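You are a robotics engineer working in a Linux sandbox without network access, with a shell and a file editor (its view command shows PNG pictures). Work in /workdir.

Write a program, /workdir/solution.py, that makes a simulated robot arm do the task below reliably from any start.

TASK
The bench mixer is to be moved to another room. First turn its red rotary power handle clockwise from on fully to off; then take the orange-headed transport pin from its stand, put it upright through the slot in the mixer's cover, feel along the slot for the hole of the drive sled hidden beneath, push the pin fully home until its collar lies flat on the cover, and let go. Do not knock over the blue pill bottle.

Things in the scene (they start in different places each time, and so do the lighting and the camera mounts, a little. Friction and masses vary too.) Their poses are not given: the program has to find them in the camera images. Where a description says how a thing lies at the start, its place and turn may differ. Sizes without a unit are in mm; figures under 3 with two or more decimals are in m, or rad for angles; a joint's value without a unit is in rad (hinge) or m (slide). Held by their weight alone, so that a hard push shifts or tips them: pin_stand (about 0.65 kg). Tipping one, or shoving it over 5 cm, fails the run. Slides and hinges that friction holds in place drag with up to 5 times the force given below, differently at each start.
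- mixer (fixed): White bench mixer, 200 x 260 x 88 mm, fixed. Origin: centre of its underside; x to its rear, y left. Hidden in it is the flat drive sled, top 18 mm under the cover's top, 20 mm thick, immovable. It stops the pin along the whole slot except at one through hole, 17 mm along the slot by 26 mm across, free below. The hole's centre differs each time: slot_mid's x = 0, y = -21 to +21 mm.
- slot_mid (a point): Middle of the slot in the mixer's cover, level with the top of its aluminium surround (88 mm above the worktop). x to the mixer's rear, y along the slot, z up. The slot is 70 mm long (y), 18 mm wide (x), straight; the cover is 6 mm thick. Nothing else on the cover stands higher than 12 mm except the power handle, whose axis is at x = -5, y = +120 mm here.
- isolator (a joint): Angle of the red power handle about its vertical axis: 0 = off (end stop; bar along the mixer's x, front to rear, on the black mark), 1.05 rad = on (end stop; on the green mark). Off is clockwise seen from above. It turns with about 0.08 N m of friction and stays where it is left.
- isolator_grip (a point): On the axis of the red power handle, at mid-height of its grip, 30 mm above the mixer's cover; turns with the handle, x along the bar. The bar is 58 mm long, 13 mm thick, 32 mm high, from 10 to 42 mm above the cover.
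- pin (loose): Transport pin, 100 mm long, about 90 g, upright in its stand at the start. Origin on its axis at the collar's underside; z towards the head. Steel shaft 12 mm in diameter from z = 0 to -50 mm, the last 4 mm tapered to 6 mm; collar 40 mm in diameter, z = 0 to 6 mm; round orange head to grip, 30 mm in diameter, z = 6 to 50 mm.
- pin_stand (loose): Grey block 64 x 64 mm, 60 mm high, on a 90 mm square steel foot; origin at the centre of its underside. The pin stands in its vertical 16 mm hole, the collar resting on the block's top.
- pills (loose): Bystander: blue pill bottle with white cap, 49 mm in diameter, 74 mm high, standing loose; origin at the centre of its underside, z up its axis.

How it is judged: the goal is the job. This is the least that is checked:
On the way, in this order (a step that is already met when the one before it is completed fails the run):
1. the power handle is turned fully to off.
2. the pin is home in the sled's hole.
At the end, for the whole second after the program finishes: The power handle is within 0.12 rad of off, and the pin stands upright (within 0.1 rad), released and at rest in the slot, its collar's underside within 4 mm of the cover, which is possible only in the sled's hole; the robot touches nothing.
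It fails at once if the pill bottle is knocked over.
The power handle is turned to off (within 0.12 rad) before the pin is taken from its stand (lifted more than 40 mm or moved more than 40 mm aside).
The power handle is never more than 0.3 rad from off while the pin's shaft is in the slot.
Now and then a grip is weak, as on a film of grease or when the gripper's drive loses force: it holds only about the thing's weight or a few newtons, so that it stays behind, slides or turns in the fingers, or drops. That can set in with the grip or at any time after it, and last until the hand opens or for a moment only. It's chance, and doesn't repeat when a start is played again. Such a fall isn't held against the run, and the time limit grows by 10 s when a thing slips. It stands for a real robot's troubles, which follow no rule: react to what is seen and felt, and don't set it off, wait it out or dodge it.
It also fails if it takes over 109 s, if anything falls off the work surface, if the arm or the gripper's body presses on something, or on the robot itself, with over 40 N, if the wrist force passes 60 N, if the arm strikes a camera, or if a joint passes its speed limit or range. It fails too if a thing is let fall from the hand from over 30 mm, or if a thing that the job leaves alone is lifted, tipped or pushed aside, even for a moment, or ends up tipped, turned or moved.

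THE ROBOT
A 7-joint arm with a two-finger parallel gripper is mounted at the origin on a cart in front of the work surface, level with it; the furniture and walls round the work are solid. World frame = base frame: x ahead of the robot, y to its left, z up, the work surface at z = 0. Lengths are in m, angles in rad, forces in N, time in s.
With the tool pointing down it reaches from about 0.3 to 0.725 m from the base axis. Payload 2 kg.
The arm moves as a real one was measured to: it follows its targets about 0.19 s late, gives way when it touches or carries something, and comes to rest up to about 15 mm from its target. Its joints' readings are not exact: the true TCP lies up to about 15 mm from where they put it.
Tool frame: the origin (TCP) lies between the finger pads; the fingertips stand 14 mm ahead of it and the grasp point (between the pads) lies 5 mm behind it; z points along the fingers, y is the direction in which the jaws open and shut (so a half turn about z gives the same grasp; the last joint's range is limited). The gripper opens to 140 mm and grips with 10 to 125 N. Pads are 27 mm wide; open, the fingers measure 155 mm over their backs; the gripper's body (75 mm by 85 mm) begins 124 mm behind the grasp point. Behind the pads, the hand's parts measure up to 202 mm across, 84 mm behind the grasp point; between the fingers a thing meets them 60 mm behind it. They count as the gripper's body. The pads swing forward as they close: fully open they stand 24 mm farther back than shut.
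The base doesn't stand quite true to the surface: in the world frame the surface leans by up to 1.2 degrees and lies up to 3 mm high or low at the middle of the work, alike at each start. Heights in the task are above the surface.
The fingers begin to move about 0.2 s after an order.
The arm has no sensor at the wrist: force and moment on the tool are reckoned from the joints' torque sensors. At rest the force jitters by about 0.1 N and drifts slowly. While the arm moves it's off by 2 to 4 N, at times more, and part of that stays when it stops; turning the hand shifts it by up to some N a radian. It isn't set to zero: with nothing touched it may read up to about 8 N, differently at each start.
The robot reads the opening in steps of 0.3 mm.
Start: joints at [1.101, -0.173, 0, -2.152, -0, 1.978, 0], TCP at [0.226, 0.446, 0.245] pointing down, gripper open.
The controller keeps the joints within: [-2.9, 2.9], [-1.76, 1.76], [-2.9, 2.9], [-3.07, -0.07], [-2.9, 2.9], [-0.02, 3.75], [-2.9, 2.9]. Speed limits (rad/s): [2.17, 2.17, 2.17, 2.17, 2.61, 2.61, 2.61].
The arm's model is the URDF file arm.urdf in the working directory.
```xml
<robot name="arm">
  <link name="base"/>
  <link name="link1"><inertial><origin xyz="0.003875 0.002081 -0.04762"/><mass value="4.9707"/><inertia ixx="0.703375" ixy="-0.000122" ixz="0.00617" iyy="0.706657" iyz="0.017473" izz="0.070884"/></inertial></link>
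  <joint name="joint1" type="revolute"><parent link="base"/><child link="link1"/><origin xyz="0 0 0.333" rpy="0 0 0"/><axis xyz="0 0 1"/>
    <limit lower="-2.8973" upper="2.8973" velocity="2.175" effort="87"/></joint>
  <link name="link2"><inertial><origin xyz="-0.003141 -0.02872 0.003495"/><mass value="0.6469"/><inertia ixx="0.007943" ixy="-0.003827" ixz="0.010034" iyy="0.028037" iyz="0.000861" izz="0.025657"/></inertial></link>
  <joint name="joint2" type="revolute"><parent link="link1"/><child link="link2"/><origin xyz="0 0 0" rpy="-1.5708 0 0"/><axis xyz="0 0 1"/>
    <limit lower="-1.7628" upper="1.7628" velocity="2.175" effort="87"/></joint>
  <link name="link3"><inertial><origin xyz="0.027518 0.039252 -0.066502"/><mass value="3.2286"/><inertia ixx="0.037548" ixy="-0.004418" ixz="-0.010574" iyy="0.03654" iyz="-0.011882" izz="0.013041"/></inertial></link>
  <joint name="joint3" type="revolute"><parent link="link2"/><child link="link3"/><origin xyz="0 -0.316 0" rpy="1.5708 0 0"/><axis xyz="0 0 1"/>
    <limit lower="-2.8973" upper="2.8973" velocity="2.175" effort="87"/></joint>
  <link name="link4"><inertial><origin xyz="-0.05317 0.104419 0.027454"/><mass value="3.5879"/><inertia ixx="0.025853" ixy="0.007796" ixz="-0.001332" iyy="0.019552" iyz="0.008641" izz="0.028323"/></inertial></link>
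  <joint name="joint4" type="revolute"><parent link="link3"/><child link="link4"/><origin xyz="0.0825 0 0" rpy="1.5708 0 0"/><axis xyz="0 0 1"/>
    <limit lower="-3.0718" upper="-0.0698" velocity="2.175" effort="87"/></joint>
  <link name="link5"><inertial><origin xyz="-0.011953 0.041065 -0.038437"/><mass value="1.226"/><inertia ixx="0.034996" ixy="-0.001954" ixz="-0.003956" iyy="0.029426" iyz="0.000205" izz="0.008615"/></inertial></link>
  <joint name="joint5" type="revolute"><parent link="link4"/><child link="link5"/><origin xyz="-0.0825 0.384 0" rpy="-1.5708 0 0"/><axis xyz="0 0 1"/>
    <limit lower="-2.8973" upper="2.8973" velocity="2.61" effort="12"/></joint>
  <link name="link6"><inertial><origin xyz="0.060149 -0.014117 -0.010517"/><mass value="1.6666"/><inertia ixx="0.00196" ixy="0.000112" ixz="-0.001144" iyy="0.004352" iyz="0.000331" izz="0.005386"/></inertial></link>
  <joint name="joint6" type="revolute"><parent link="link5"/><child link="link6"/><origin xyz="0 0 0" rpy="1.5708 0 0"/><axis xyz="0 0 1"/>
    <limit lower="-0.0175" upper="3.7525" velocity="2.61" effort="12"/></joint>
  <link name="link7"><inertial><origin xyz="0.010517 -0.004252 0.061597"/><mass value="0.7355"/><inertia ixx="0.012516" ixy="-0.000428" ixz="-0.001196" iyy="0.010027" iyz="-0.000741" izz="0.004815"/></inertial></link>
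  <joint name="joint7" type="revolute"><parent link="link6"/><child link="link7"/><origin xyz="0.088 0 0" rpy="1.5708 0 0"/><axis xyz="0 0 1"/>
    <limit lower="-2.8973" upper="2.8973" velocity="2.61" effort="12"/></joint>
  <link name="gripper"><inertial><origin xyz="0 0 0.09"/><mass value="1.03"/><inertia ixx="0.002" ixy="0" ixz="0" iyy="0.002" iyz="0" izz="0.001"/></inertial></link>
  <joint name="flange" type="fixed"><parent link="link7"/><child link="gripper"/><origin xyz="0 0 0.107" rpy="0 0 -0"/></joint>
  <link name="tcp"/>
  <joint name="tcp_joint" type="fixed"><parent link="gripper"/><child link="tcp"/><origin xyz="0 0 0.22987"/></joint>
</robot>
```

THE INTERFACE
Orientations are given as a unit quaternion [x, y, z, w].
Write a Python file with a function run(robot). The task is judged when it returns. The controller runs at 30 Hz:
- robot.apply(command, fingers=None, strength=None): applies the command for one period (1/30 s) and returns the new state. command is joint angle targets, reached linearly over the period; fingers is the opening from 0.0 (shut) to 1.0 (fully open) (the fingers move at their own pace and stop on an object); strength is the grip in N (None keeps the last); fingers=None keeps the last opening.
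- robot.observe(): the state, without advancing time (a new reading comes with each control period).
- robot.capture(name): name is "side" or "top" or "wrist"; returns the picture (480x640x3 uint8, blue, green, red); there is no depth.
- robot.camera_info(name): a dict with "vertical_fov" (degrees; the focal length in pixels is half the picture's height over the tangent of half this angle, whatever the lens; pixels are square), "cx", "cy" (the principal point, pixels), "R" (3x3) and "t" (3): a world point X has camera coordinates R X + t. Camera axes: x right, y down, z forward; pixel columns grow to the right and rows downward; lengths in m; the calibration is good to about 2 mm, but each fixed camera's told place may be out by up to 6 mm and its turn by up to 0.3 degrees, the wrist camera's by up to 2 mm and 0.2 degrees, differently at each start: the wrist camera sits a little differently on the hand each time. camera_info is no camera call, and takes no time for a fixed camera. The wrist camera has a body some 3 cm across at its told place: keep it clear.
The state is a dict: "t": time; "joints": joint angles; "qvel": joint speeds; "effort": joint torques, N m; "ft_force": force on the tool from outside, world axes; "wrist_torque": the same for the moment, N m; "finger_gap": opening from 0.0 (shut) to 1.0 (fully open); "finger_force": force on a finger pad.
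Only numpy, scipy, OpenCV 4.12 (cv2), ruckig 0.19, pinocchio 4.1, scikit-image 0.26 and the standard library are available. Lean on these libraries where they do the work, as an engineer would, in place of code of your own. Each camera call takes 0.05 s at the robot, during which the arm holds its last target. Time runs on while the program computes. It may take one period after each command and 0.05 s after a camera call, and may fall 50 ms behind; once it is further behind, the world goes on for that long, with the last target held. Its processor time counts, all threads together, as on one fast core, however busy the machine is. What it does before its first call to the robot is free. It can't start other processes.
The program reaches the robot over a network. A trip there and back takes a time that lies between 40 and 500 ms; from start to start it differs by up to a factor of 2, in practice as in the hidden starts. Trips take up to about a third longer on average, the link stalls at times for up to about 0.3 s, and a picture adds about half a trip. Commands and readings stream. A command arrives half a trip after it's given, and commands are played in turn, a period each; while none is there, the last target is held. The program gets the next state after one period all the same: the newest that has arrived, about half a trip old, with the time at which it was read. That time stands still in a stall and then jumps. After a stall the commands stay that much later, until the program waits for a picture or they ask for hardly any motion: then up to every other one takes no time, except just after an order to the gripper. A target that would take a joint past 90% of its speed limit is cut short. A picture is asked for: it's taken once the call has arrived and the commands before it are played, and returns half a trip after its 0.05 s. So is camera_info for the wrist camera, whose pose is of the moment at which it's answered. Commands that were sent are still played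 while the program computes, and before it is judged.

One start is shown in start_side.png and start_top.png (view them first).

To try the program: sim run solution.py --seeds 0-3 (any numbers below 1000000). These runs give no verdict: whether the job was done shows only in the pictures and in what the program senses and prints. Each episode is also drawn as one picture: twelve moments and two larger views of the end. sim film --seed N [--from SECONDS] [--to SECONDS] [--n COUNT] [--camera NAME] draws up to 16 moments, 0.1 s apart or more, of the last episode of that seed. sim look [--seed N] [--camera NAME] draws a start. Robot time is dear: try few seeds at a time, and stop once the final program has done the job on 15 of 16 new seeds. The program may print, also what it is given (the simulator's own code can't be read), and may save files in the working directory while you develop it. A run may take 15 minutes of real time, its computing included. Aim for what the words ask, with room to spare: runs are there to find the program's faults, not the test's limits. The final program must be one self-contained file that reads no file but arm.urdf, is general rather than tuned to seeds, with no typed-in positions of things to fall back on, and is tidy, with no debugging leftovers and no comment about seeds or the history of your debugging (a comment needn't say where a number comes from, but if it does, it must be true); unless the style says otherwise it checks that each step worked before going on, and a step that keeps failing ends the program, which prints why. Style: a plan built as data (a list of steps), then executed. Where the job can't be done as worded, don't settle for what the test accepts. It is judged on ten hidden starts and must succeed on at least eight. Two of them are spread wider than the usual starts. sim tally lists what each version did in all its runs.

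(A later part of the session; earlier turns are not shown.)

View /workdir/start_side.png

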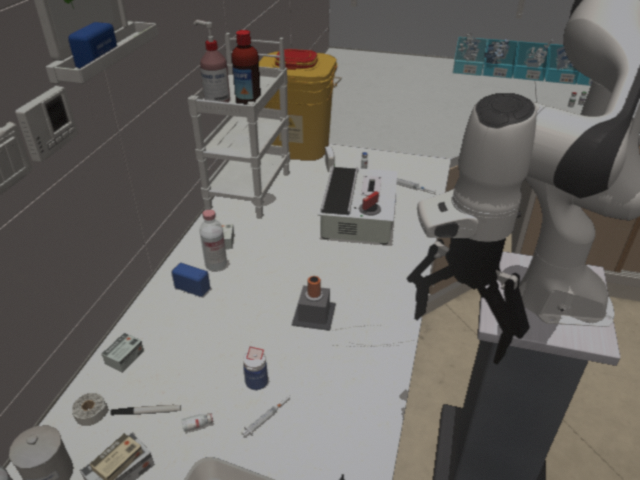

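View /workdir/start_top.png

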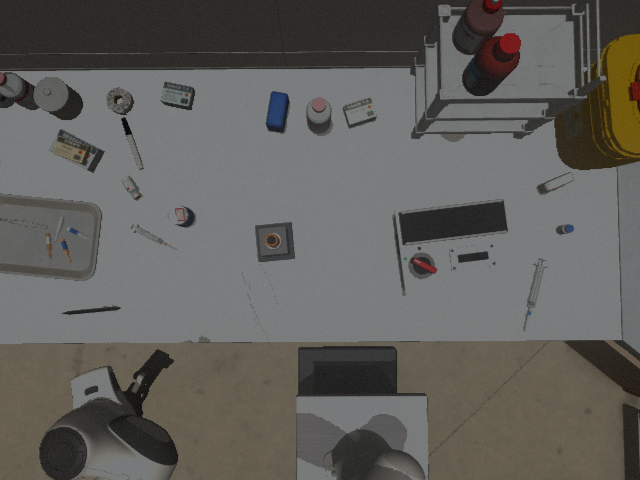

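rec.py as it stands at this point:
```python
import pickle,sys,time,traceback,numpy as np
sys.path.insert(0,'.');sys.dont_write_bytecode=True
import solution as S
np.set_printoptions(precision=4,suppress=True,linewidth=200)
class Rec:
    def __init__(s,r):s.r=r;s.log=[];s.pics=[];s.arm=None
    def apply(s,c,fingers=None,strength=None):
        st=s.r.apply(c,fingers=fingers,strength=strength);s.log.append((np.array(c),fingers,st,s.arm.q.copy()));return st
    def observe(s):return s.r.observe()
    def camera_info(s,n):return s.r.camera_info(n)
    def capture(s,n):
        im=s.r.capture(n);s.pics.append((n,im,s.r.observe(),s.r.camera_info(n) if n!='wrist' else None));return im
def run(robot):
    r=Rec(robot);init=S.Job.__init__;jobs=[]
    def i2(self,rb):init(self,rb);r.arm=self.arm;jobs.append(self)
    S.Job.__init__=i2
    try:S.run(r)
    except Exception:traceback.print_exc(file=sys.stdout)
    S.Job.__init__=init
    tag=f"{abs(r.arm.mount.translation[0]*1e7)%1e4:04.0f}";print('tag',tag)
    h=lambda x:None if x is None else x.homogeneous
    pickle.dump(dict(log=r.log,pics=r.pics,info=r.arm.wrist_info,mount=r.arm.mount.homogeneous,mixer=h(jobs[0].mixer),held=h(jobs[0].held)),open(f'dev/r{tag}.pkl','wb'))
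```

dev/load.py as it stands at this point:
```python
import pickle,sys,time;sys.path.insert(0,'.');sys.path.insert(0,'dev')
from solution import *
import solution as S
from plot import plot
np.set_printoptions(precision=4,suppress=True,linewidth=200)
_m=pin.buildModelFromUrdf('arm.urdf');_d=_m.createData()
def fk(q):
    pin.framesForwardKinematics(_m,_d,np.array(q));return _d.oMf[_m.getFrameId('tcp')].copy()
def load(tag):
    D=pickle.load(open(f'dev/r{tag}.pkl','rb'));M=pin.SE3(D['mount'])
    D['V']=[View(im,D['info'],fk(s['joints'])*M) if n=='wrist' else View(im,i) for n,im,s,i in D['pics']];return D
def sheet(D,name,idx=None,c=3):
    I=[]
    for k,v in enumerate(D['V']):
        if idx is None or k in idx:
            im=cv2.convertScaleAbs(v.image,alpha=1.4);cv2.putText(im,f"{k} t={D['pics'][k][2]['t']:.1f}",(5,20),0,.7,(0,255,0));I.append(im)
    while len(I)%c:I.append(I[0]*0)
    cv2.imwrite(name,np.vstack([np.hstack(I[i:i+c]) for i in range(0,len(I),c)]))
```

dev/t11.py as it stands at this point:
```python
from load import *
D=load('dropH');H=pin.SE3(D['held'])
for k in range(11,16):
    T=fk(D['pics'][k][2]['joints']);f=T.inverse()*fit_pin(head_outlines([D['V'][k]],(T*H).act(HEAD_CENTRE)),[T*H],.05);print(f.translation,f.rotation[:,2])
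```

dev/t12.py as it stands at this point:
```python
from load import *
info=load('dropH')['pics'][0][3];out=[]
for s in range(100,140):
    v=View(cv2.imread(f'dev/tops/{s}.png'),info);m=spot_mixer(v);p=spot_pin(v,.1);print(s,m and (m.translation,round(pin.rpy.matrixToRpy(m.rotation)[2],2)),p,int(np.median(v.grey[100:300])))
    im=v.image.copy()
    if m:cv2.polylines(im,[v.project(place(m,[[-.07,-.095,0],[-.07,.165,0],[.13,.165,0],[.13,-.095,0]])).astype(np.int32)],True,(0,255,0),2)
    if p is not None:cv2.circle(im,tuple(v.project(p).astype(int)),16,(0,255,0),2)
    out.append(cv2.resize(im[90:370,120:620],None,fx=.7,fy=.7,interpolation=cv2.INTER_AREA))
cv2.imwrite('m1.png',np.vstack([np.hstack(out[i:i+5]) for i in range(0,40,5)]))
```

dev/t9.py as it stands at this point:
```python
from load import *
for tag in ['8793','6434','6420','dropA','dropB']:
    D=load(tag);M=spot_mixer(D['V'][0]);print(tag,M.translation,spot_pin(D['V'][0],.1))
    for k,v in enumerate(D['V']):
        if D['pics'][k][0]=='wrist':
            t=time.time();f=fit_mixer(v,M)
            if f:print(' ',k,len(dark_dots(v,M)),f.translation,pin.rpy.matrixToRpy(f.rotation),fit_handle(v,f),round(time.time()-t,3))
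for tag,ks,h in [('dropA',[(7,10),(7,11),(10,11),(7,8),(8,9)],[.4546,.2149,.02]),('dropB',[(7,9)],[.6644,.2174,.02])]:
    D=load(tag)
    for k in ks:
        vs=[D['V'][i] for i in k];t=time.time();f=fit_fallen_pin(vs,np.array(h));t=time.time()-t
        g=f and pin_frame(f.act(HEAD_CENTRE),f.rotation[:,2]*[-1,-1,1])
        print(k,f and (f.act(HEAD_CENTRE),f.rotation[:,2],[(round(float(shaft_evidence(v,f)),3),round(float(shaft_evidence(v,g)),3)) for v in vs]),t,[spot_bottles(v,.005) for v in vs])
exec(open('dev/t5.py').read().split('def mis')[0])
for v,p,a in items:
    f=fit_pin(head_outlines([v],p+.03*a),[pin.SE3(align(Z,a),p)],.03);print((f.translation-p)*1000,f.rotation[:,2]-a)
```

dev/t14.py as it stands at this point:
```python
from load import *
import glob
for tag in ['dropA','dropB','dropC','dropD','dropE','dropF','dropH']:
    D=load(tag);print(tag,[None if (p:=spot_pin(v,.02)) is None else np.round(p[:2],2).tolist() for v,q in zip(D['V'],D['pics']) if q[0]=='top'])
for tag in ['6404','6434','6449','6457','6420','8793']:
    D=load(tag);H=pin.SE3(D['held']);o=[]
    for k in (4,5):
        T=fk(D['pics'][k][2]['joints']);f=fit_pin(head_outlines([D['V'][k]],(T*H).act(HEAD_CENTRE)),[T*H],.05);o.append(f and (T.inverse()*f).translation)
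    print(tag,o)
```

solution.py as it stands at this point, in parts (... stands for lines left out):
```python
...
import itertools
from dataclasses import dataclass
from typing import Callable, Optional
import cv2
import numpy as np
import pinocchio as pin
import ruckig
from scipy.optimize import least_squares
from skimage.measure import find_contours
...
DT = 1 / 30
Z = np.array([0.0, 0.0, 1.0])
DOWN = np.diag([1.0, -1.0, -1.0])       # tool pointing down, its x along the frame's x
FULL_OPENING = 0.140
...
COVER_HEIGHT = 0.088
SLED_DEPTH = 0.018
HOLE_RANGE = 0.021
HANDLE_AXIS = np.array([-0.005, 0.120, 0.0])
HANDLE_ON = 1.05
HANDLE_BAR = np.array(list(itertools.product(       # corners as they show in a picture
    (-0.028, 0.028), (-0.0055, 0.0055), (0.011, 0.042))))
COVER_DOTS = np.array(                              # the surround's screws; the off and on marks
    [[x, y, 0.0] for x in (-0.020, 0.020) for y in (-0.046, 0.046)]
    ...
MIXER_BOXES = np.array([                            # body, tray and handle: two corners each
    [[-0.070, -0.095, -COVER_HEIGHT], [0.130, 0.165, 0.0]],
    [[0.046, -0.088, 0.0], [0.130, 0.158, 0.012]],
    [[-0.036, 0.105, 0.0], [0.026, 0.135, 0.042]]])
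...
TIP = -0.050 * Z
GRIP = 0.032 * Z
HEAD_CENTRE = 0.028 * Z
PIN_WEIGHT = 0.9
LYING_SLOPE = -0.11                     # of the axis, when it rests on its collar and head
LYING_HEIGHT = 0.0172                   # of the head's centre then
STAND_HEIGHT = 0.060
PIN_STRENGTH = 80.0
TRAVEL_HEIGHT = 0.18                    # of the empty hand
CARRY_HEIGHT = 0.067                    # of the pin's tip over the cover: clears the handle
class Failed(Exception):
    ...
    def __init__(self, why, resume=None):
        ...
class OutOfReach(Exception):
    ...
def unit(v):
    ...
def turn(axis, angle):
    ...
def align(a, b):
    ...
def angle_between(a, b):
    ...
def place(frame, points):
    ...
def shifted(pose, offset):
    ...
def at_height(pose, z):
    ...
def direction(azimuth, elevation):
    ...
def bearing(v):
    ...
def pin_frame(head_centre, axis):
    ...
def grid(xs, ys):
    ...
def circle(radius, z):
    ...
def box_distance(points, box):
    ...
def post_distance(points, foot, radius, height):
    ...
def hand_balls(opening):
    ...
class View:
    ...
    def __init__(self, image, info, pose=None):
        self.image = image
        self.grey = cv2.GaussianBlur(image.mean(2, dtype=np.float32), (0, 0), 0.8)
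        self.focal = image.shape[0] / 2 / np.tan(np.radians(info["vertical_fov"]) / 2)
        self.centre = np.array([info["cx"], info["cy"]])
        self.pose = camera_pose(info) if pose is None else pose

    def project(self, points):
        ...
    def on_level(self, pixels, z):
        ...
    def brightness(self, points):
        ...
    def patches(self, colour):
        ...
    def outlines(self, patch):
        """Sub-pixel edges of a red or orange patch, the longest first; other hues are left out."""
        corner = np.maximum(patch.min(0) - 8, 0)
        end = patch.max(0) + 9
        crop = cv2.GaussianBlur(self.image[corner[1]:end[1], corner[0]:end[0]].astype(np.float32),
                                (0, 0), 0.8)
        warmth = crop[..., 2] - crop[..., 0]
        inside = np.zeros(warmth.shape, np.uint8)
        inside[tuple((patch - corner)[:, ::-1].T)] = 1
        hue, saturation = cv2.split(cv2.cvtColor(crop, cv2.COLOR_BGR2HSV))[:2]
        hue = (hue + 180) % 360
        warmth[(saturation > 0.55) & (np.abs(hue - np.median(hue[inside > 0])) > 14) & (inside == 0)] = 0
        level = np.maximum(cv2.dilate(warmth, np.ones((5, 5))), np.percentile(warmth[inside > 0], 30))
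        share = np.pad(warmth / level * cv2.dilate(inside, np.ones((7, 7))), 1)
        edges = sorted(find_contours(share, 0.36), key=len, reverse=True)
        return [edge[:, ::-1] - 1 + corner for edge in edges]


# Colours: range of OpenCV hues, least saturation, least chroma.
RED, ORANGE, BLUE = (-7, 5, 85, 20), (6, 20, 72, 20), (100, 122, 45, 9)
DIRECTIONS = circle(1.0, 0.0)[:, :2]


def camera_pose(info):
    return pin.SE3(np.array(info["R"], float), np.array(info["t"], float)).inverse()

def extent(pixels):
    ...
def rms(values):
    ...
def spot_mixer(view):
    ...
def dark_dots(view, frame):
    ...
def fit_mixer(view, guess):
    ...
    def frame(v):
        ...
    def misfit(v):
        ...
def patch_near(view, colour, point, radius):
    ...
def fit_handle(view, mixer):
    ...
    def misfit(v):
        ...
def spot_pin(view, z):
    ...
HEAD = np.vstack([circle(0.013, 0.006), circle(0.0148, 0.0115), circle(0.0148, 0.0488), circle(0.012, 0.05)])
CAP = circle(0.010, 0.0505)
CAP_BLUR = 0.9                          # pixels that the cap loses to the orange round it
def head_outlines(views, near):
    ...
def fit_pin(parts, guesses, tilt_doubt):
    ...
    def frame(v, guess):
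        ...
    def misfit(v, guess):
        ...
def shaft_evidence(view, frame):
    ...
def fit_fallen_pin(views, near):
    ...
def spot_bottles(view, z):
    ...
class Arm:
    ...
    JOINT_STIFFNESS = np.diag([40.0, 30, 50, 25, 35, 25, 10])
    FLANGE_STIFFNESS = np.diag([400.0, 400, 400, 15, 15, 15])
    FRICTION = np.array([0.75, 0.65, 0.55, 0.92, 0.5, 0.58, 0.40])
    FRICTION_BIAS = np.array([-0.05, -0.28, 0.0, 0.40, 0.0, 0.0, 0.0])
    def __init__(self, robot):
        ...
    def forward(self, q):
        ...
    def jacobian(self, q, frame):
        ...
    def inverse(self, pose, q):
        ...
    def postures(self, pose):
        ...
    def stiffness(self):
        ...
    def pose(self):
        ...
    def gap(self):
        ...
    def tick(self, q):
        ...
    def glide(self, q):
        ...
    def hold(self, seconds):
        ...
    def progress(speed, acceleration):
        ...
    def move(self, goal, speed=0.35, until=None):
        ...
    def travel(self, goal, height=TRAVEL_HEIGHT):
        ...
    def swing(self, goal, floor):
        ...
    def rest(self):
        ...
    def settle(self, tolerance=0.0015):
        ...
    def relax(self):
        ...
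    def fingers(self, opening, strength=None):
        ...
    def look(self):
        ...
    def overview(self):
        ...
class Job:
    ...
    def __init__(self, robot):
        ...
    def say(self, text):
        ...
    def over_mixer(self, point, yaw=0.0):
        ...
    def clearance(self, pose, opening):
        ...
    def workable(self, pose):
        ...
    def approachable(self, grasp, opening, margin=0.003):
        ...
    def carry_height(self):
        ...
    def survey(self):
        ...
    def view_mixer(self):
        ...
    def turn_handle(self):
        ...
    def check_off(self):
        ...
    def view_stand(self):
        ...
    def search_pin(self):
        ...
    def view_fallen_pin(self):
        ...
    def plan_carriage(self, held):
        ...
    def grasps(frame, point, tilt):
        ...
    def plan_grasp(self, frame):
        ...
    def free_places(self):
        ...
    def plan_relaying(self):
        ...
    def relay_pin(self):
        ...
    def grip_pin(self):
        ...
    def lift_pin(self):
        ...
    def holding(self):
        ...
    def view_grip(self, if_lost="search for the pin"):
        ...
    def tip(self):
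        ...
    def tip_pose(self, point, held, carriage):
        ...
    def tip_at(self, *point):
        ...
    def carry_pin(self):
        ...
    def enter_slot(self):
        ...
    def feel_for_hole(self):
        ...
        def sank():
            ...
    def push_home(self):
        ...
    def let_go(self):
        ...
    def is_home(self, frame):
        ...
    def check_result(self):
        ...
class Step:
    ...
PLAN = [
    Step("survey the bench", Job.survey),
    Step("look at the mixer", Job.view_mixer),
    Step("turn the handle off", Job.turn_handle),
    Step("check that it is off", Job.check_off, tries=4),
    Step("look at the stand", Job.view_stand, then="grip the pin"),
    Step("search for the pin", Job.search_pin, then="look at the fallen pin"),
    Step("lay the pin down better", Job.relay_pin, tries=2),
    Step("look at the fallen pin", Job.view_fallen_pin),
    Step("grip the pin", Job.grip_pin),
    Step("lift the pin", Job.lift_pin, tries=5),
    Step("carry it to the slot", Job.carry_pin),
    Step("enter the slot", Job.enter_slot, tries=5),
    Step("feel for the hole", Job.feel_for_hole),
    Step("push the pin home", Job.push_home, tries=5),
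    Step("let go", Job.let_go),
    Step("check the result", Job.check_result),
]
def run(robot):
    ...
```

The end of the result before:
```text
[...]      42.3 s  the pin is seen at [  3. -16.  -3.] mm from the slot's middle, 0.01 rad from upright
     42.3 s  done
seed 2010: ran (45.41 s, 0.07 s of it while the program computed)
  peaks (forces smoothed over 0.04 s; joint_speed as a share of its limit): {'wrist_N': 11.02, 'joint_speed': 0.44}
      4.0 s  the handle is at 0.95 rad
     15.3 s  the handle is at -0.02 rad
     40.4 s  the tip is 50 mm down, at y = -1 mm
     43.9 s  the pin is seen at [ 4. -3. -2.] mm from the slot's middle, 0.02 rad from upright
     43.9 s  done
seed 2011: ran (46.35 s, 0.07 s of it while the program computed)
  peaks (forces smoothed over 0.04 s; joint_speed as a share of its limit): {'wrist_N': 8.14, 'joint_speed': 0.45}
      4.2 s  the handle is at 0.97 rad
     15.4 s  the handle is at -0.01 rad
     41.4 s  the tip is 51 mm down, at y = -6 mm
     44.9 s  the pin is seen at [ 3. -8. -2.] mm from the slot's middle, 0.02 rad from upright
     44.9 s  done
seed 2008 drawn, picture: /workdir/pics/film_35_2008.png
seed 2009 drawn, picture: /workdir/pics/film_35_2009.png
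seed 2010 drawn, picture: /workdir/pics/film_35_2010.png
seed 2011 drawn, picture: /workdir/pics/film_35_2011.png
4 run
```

```bash
cd /workdir; python3 - <<'E'
import cv2,numpy as np,glob
W=[];T=[]
for s in [115,116,111,106]+list(range(2000,2012)):
    im=cv2.imread(sorted(glob.glob(f'pics/film_*_{s}.png'))[-1]);w=im[790:990,190:470].copy();cv2.putText(w,str(s),(3,16),0,.6,(0,0,255),2);W.append(cv2.resize(w,None,fx=1.5,fy=1.5))
cv2.imwrite('m1.png',np.vstack([np.hstack(W[i:i+4]) for i in range(0,16,4)]))
E
sim film --seed 2000 --from 36 --to 45 --n 6 --camera wrist;
```

View /workdir/m1.png

View /workdir/pics/film_27_2000.png

```text
picture: /workdir/pics/part_0_2000.png
```

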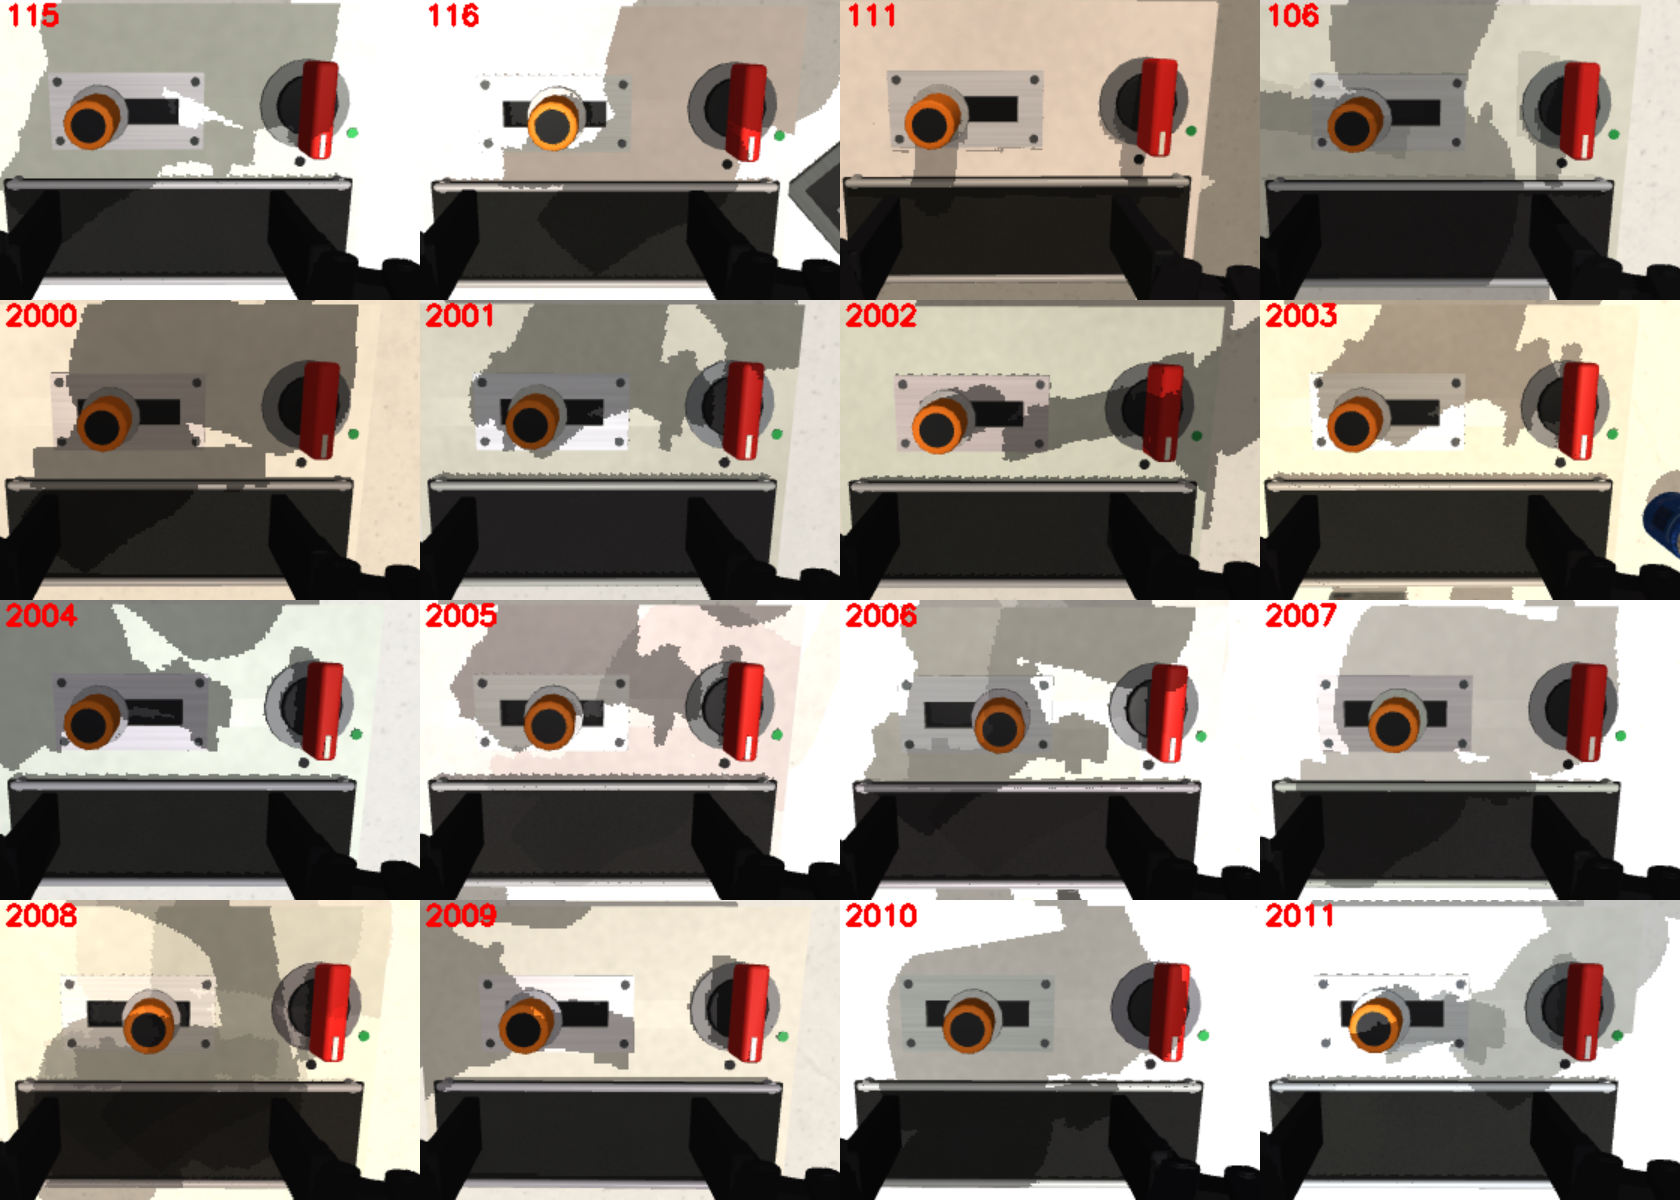

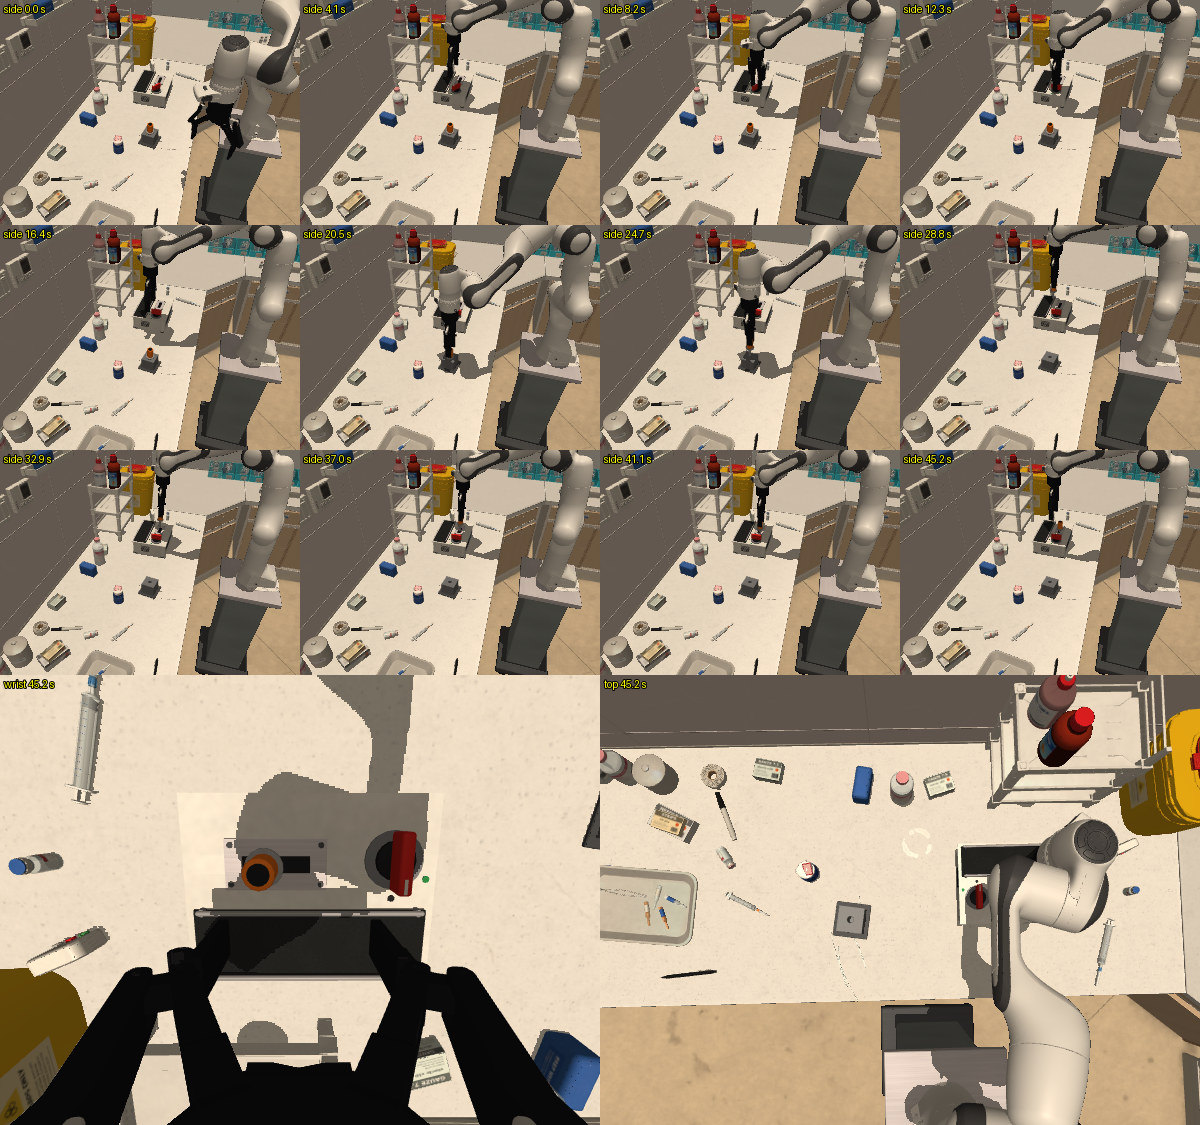

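```bash
cd /workdir; cp solution.py dev/v2.py; sim run rec.py --seeds 2000 | tail -7; t=$(ls -t dev/r*.pkl | head -1); cp $t dev/rwarm.pkl
cat > dev/t15.py <<'E'
from load import *
for tag in ['warm','6434','6449','6457','6420','6443','dropE','dropF','8793']:
    D=load(tag);H=pin.SE3(D['held']);M=pin.SE3(D['mixer']);o=[]
    im=D['pics'][-1][1].reshape(-1,3);g=im.mean(1)
    for k in (4,5):
        T=fk(D['pics'][k][2]['joints']);H0=pin.SE3(DOWN,np.array([0,0,.032]));f=fit_pin(head_outlines([D['V'][k]],(T*H0).act(HEAD_CENTRE)),[T*H0],.05);o.append(f and round((T.inverse()*f).translation[2]*1000,1))
    v=D['V'][3];st=spot_pin(D['V'][0],.1);G=pin.SE3(np.eye(3),np.r_[st[:2],.06]);f0=fit_pin(head_outlines([v],G.act(HEAD_CENTRE)),[G],.02)
    v=D['V'][-1];m=fit_mixer(v,M) or M;f=fit_pin(head_outlines([v],m.act(HEAD_CENTRE)),[m],.1)
    print(tag,np.median(im[g>np.median(g)],0),'stand',round(f0.translation[2]*1000,1),'held',o,'final',f and m.actInv(f.translation)*1000,fit_handle(v,m))
E
python3 dev/t15.py; python3 - <<'E'
s=open('solution.py').read()
a='''        self.image = image
'''
assert a in s
s=s.replace(a,'''        sample = image[::4, ::4].reshape(-1, 3)
        white = np.median(sample[sample.sum(1) >= np.median(sample.sum(1))], axis=0)
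        self.image = cv2.transform(image, np.diag(white.mean() / white))    # the light's tint taken out
''')
open('solution.py','w').write(s)
E
python3 dev/t15.py
```

```text
     41.3 s  let go
     43.2 s  check the result
     44.8 s  the pin is seen at [-0. -9. 11.] mm from the slot's middle, 0.03 rad from upright
     44.8 s  done
    tag 6449
seed 2000 drawn, picture: /workdir/pics/film_36_2000.png
1 run
warm [157. 168. 173.] stand 78.3 held [np.float64(37.5), np.float64(43.3)] final [-0.4692 -9.0266 10.5223] -0.013773230456502323
6434 [169. 176. 177.] stand 68.4 held [np.float64(33.3), np.float64(31.8)] final [ 0.7449 -5.0894  0.3413] -0.006849308562794907
6449 [157. 168. 173.] stand 78.3 held [np.float64(37.5), np.float64(43.3)] final [-0.4692 -9.0266 10.5223] -0.013773230456502323
6457 [176. 171. 166.] stand 65.6 held [np.float64(31.9), np.float64(30.7)] final [ 1.5335 -6.5242 -1.8155] -0.025687975877640427
6420 [143. 154. 157.] stand 66.5 held [np.float64(33.2), np.float64(33.0)] final [ -0.1187 -15.8697  -4.9537] -0.00450223287453706
6443 [162. 167. 170.] stand 63.8 held [np.float64(30.0), None] final [ 3.1407 16.0934 -4.7737] -0.0005643647847973382
dropE [146. 148. 146.] stand 65.2 held [np.float64(31.1), None] final [ 3.1726  7.3712 -5.1025] 0.008661445368355603
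dropF [160. 161. 160.] stand 68.4 held [np.float64(31.5), None] final [ 0.8971 14.7589 -1.7967] 0.0021945761801256034
8793 [159. 170. 175.] stand 67.8 held [np.float64(18.8), np.float64(18.9)] final [  0.4246 -21.2199  31.6285] -0.006513019674199345
warm [157. 168. 173.] stand 69.8 held [np.float64(44.9), np.float64(43.8)] final [  4.5869 -12.7108   0.6437] -0.0052139549391668275
6434 [169. 176. 177.] stand 67.7 held [np.float64(33.7), np.float64(31.8)] final [ 1.0713 -5.1015 -0.7069] -0.007953525763840284
6449 [157. 168. 173.] stand 69.8 held [np.float64(44.9), np.float64(43.8)] final [  4.5869 -12.7108   0.6437] -0.0052139549391668275
6457 [176. 171. 166.] stand 67.3 held [np.float64(31.3), np.float64(30.3)] final [ 0.0949 -5.3448 12.9559] -0.013428286308837908
6420 [143. 154. 157.] stand 64.9 held [np.float64(34.1), np.float64(33.3)] final [  0.3928 -16.2482  -6.4621] -0.0014387669822019768
6443 [162. 167. 170.] stand 62.9 held [np.float64(30.2), None] final [ 3.5514 15.8947 -6.1764] 0.005650130149957471
dropE [146. 148. 146.] stand 65.3 held [np.float64(31.1), None] final [ 3.168   7.3713 -4.9685] 0.008480961495750275
dropF [160. 161. 160.] stand 68.4 held [np.float64(31.5), None] final [ 0.8971 14.7589 -1.7967] 0.0021945761801256034
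8793 [159. 170. 175.] stand 65.4 held [np.float64(20.6), np.float64(19.2)] final [  0.9151 -21.2147  31.204 ] 0.0037637237952696146
```

```bash
cd /workdir; cp dev/v2.py solution.py; cat > dev/t16.py <<'E'
from load import *
out=[]
for tag,k in [('warm',3),('warm',4),('warm',5),('warm',-1),('6457',-1),('6420',-1),('6443',-1),('6434',-1)]:
    v=load(tag)['V'][k];p=max([p for p in v.patches(ORANGE) if np.linalg.norm(p.mean(0)-[310,250])<90],key=len);c=np.round(p.mean(0)).astype(int)-45;s=5
    im=cv2.resize(cv2.convertScaleAbs(v.image[c[1]:c[1]+90,c[0]:c[0]+90],alpha=1.5),None,fx=s,fy=s,interpolation=cv2.INTER_CUBIC)
    m=np.zeros((90,90),np.uint8);q=np.clip(p-c,0,89);m[q[:,1],q[:,0]]=1;cv2.drawContours(im,cv2.findContours(cv2.resize(m,None,fx=s,fy=s,interpolation=0),cv2.RETR_LIST,1)[0],-1,(255,0,0))
    for e in v.outlines(p):cv2.polylines(im,[np.round((e-c+.5)*s-.5).astype(np.int32)],True,(0,255,0),1)
    out.append(im);b=cv2.GaussianBlur(v.image,(0,0),1.5);print(tag,k,b[c[1]+45,c[0]+45-28],b[c[1]+45,c[0]+45-17],b[c[1]+15,c[0]+45])
cv2.imwrite('m1.png',np.vstack([np.hstack(out[:4]),np.hstack(out[4:])]))
E
python3 dev/t16.py
```

View /workdir/m1.png

```text
warm 3 [49 52 53] [45 58 82] [59 63 66]
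warm 4 [24 28 29] [30 46 76] [61 66 68]
warm 5 [27 30 33] [30 52 91] [66 70 74]
warm -1 [155 161 167] [ 56  73 107] [ 98 105 110]
6457 -1 [121 131 131] [ 18  68 133] [128 138 138]
6420 -1 [158 165 165] [ 35  88 154] [156 163 164]
6443 -1 [49 50 52] [ 35  63 106] [150 155 156]
6434 -1 [66 70 70] [33 53 84] [75 78 77]
```

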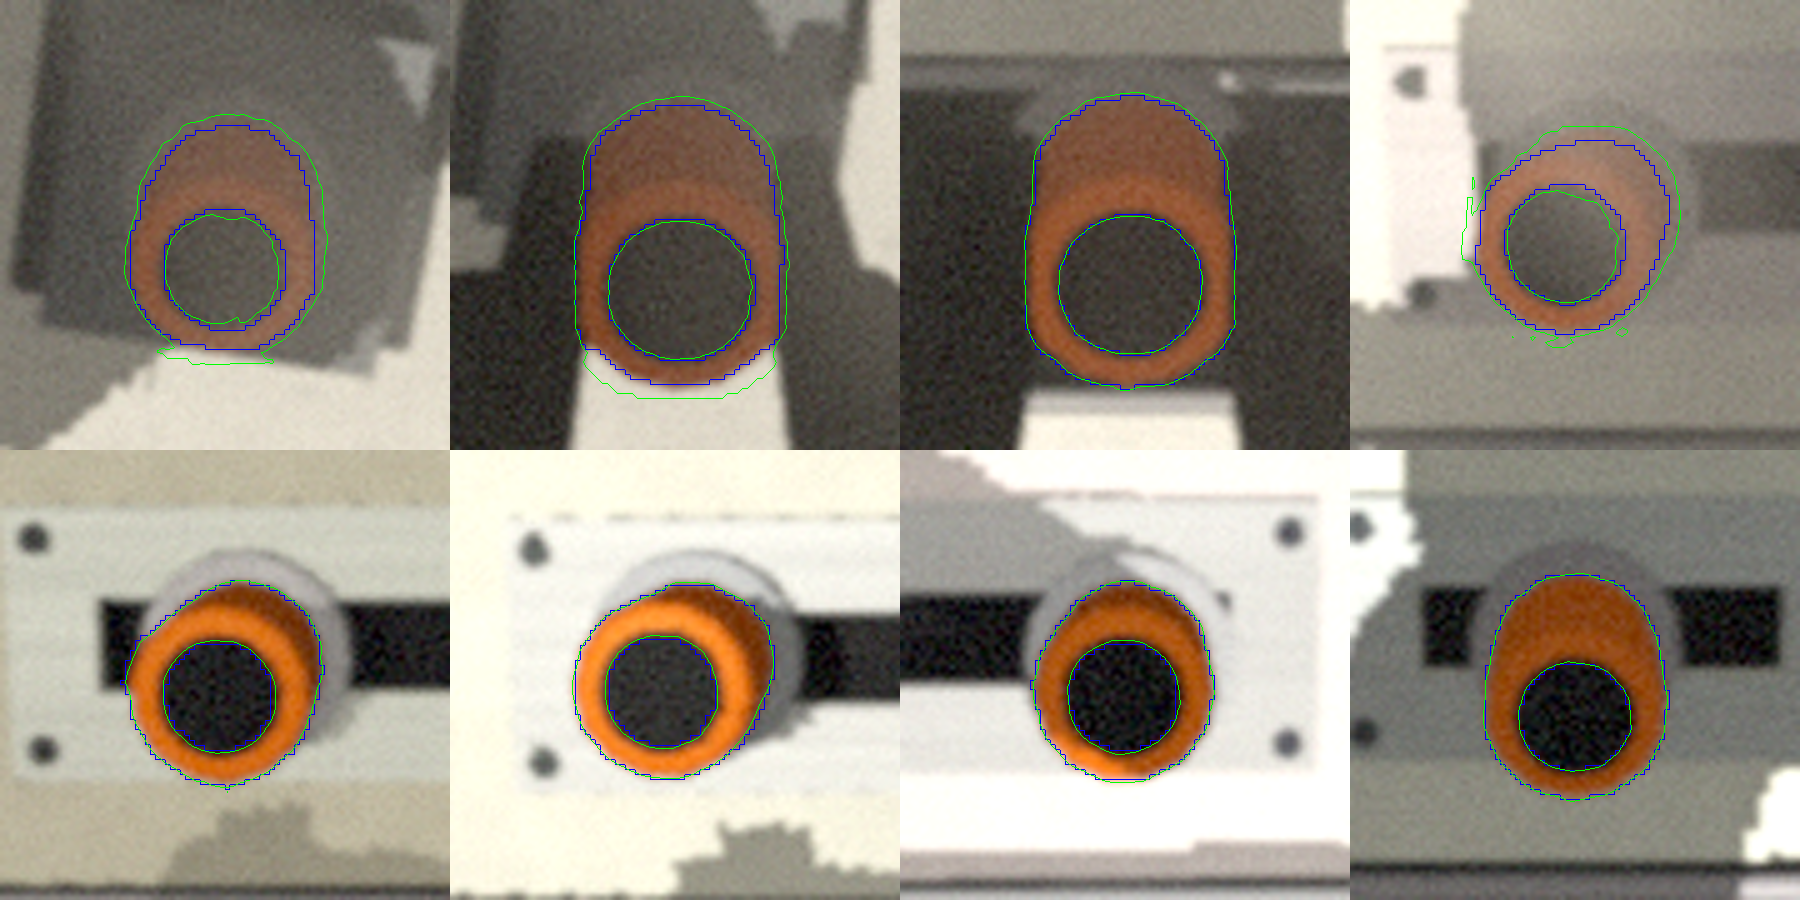

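```bash
cd /workdir; python3 - <<'E'
s=open('solution.py').read()
def rep(a,b,n=1):
    global s
    assert s.count(a)==n,(a,s.count(a))
    s=s.replace(a,b)
i=s.index("        corner = np.maximum(patch.min(0) - 8, 0)");j=s.index("        edges = sorted(find_contours")
s=s[:i]+'''        corner, end = np.maximum(patch.min(0) - 10, 0), patch.max(0) + 11
        crop = cv2.GaussianBlur(self.image[corner[1]:end[1], corner[0]:end[0]].astype(np.float32),
                                (0, 0), 0.8)
        inside = np.zeros(crop.shape[:2], np.uint8)
        inside[tuple((patch - corner)[:, ::-1].T)] = 1
        warmth = crop[..., 2] - crop[..., :2].mean(2)
        hue, saturation = cv2.split(cv2.cvtColor(crop, cv2.COLOR_BGR2HSV))[:2]
        hue = (hue + 180) % 360
        warmth[(saturation > 0.55) & (np.abs(hue - np.median(hue[inside > 0])) > 14) & (inside == 0)] = 0
        # An edge lies between the warmth of the background next to it and that of the patch.
        outside = 1.0 - cv2.dilate(inside, np.ones((5, 5)))
        low = cv2.GaussianBlur(warmth * outside, (0, 0), 2) / (cv2.GaussianBlur(outside, (0, 0), 2) + 1e-4)
        high = np.maximum(cv2.dilate(warmth, np.ones((5, 5))), np.percentile(warmth[inside > 0], 30))
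        share = np.pad((warmth - low) / np.maximum(high - low, 10) * cv2.dilate(inside, np.ones((7, 7))), 1)
'''+s[j:]
rep("(-7, 5, 85, 20), (6, 20, 72, 20)","(-7, 5, 75, 20), (6, 20, 62, 20)")
open('solution.py','w').write(s)
E
python3 dev/t15.py; python3 dev/t11.py; python3 dev/t16.py >/dev/null; python3 dev/t12.py > dev/new2.txt; grep -c None dev/new2.txt; python3 - <<'E'
import re,numpy as np
f=lambda n:np.array([[float(x) for x in re.findall(r'-?\d+\.\d*',l.replace('float64',''))] for l in open(n)])
print(np.abs(f('/workdir/dev/new.txt')-f('/workdir/dev/new2.txt')).max(0))
E
python3 dev/t9.py 2>/dev/null | grep '^('; python3 dev/t14.py | head -7
```

View /workdir/m1.png

```text
warm [157. 168. 173.] stand 70.7 held [np.float64(44.4), np.float64(43.6)] final [  1.4637 -10.6962   3.1994] -0.002890742077015108
6434 [169. 176. 177.] stand 67.8 held [np.float64(33.9), np.float64(31.9)] final [ 1.0236 -5.1141 -1.3367] -0.006184665632209744
6449 [157. 168. 173.] stand 70.7 held [np.float64(44.4), np.float64(43.6)] final [  1.4637 -10.6962   3.1994] -0.002890742077015108
6457 [176. 171. 166.] stand 65.0 held [np.float64(32.0), np.float64(30.9)] final [ 1.8908 -6.7665 -4.0041] 0.009678473517286778
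6420 [143. 154. 157.] stand 65.2 held [np.float64(34.0), np.float64(33.1)] final [ -0.0447 -15.8478  -5.7504] 0.000352808187886641
6443 [162. 167. 170.] stand 63.3 held [np.float64(30.0), None] final [ 3.3031 15.9972 -6.3716] 0.0078176057325132
dropE [146. 148. 146.] stand 65.7 held [np.float64(31.2), None] final [ 3.1013  7.5161 -5.4743] 0.007677382448145341
dropF [160. 161. 160.] stand 68.0 held [np.float64(31.8), None] final [ 1.0018 14.7877 -2.4277] 0.005654127657664818
8793 [159. 170. 175.] stand 66.6 held [np.float64(20.6), np.float64(19.2)] final [  0.7789 -21.2175  31.2817] 0.009208051629972276
[ 0.0225 -0.0022  0.0156] [-0.9017  0.0013 -0.4324]
[ 0.0194 -0.0024  0.0103] [-0.8849  0.0056 -0.4657]
[ 0.0203 -0.0024  0.0116] [-0.8891  0.0062 -0.4577]
[ 0.0213 -0.0021  0.0132] [-0.8955  0.0022 -0.445 ]
[ 0.0224 -0.0022  0.0152] [-0.9001  0.0013 -0.4358]
0
[0.003  0.0009 0.     0.03   0.0011 0.0011 0.    ]
(7, 10) (array([0.4768, 0.2111, 0.0148]), array([-0.9929,  0.0467, -0.1098]), [(0.097, 0.005), (0.103, 0.004)]) 0.059563398361206055 [[array([0.7056, 0.3041, 0.005 ])], [array([0.7052, 0.3033, 0.005 ])]]
(7, 11) (array([0.4771, 0.2114, 0.0126]), array([-0.9935,  0.0303, -0.1098]), [(0.099, 0.005), (0.09, 0.001)]) 0.05426478385925293 [[array([0.7056, 0.3041, 0.005 ])], [array([0.7042, 0.2956, 0.005 ])]]
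(10, 11) (array([0.4768, 0.2109, 0.0146]), array([-0.9929,  0.0454, -0.1098]), [(0.103, 0.004), (0.09, 0.002)]) 0.051698923110961914 [[array([0.7052, 0.3033, 0.005 ])], [array([0.7042, 0.2956, 0.005 ])]]
(7, 8) (array([0.4773, 0.2118, 0.0207]), array([-0.993 ,  0.0443, -0.1098]), [(0.097, 0.004), (0.1, 0.004)]) 0.05984807014465332 [[array([0.7056, 0.3041, 0.005 ])], [array([0.7016, 0.3064, 0.005 ])]]
(8, 9) (array([0.4764, 0.2114, 0.0234]), array([-0.9929,  0.0464, -0.1098]), [(0.1, 0.004), (0.107, 0.005)]) 0.055950164794921875 [[array([0.7016, 0.3064, 0.005 ])], [array([0.7025, 0.3024, 0.005 ]), array([0.8503, 0.1949, 0.005 ])]]
(7, 9) (array([0.6807, 0.2115, 0.0167]), array([ 0.8691,  0.4822, -0.1098]), [(0.108, 0.003), (0.074, 0.002)]) 0.05922532081604004 [[array([0.6537, 0.2484, 0.005 ])], [array([0.6511, 0.2396, 0.005 ])]]
dropA [[0.5, 0.31], [0.45, 0.22], [0.45, 0.22]]
dropB [[0.52, 0.28], [0.67, 0.22], [0.67, 0.22]]
dropC [[0.56, 0.27], [0.68, 0.2], None, [0.68, 0.2]]
dropD [[0.51, 0.29], [0.61, 0.05], None, [0.61, 0.05]]
dropE [[0.56, 0.27], [0.68, 0.04], None, [0.61, 0.08]]
dropF [[0.51, 0.29], [0.56, 0.15]]
dropH [[0.53, 0.24], None, [0.43, -0.4]]
```

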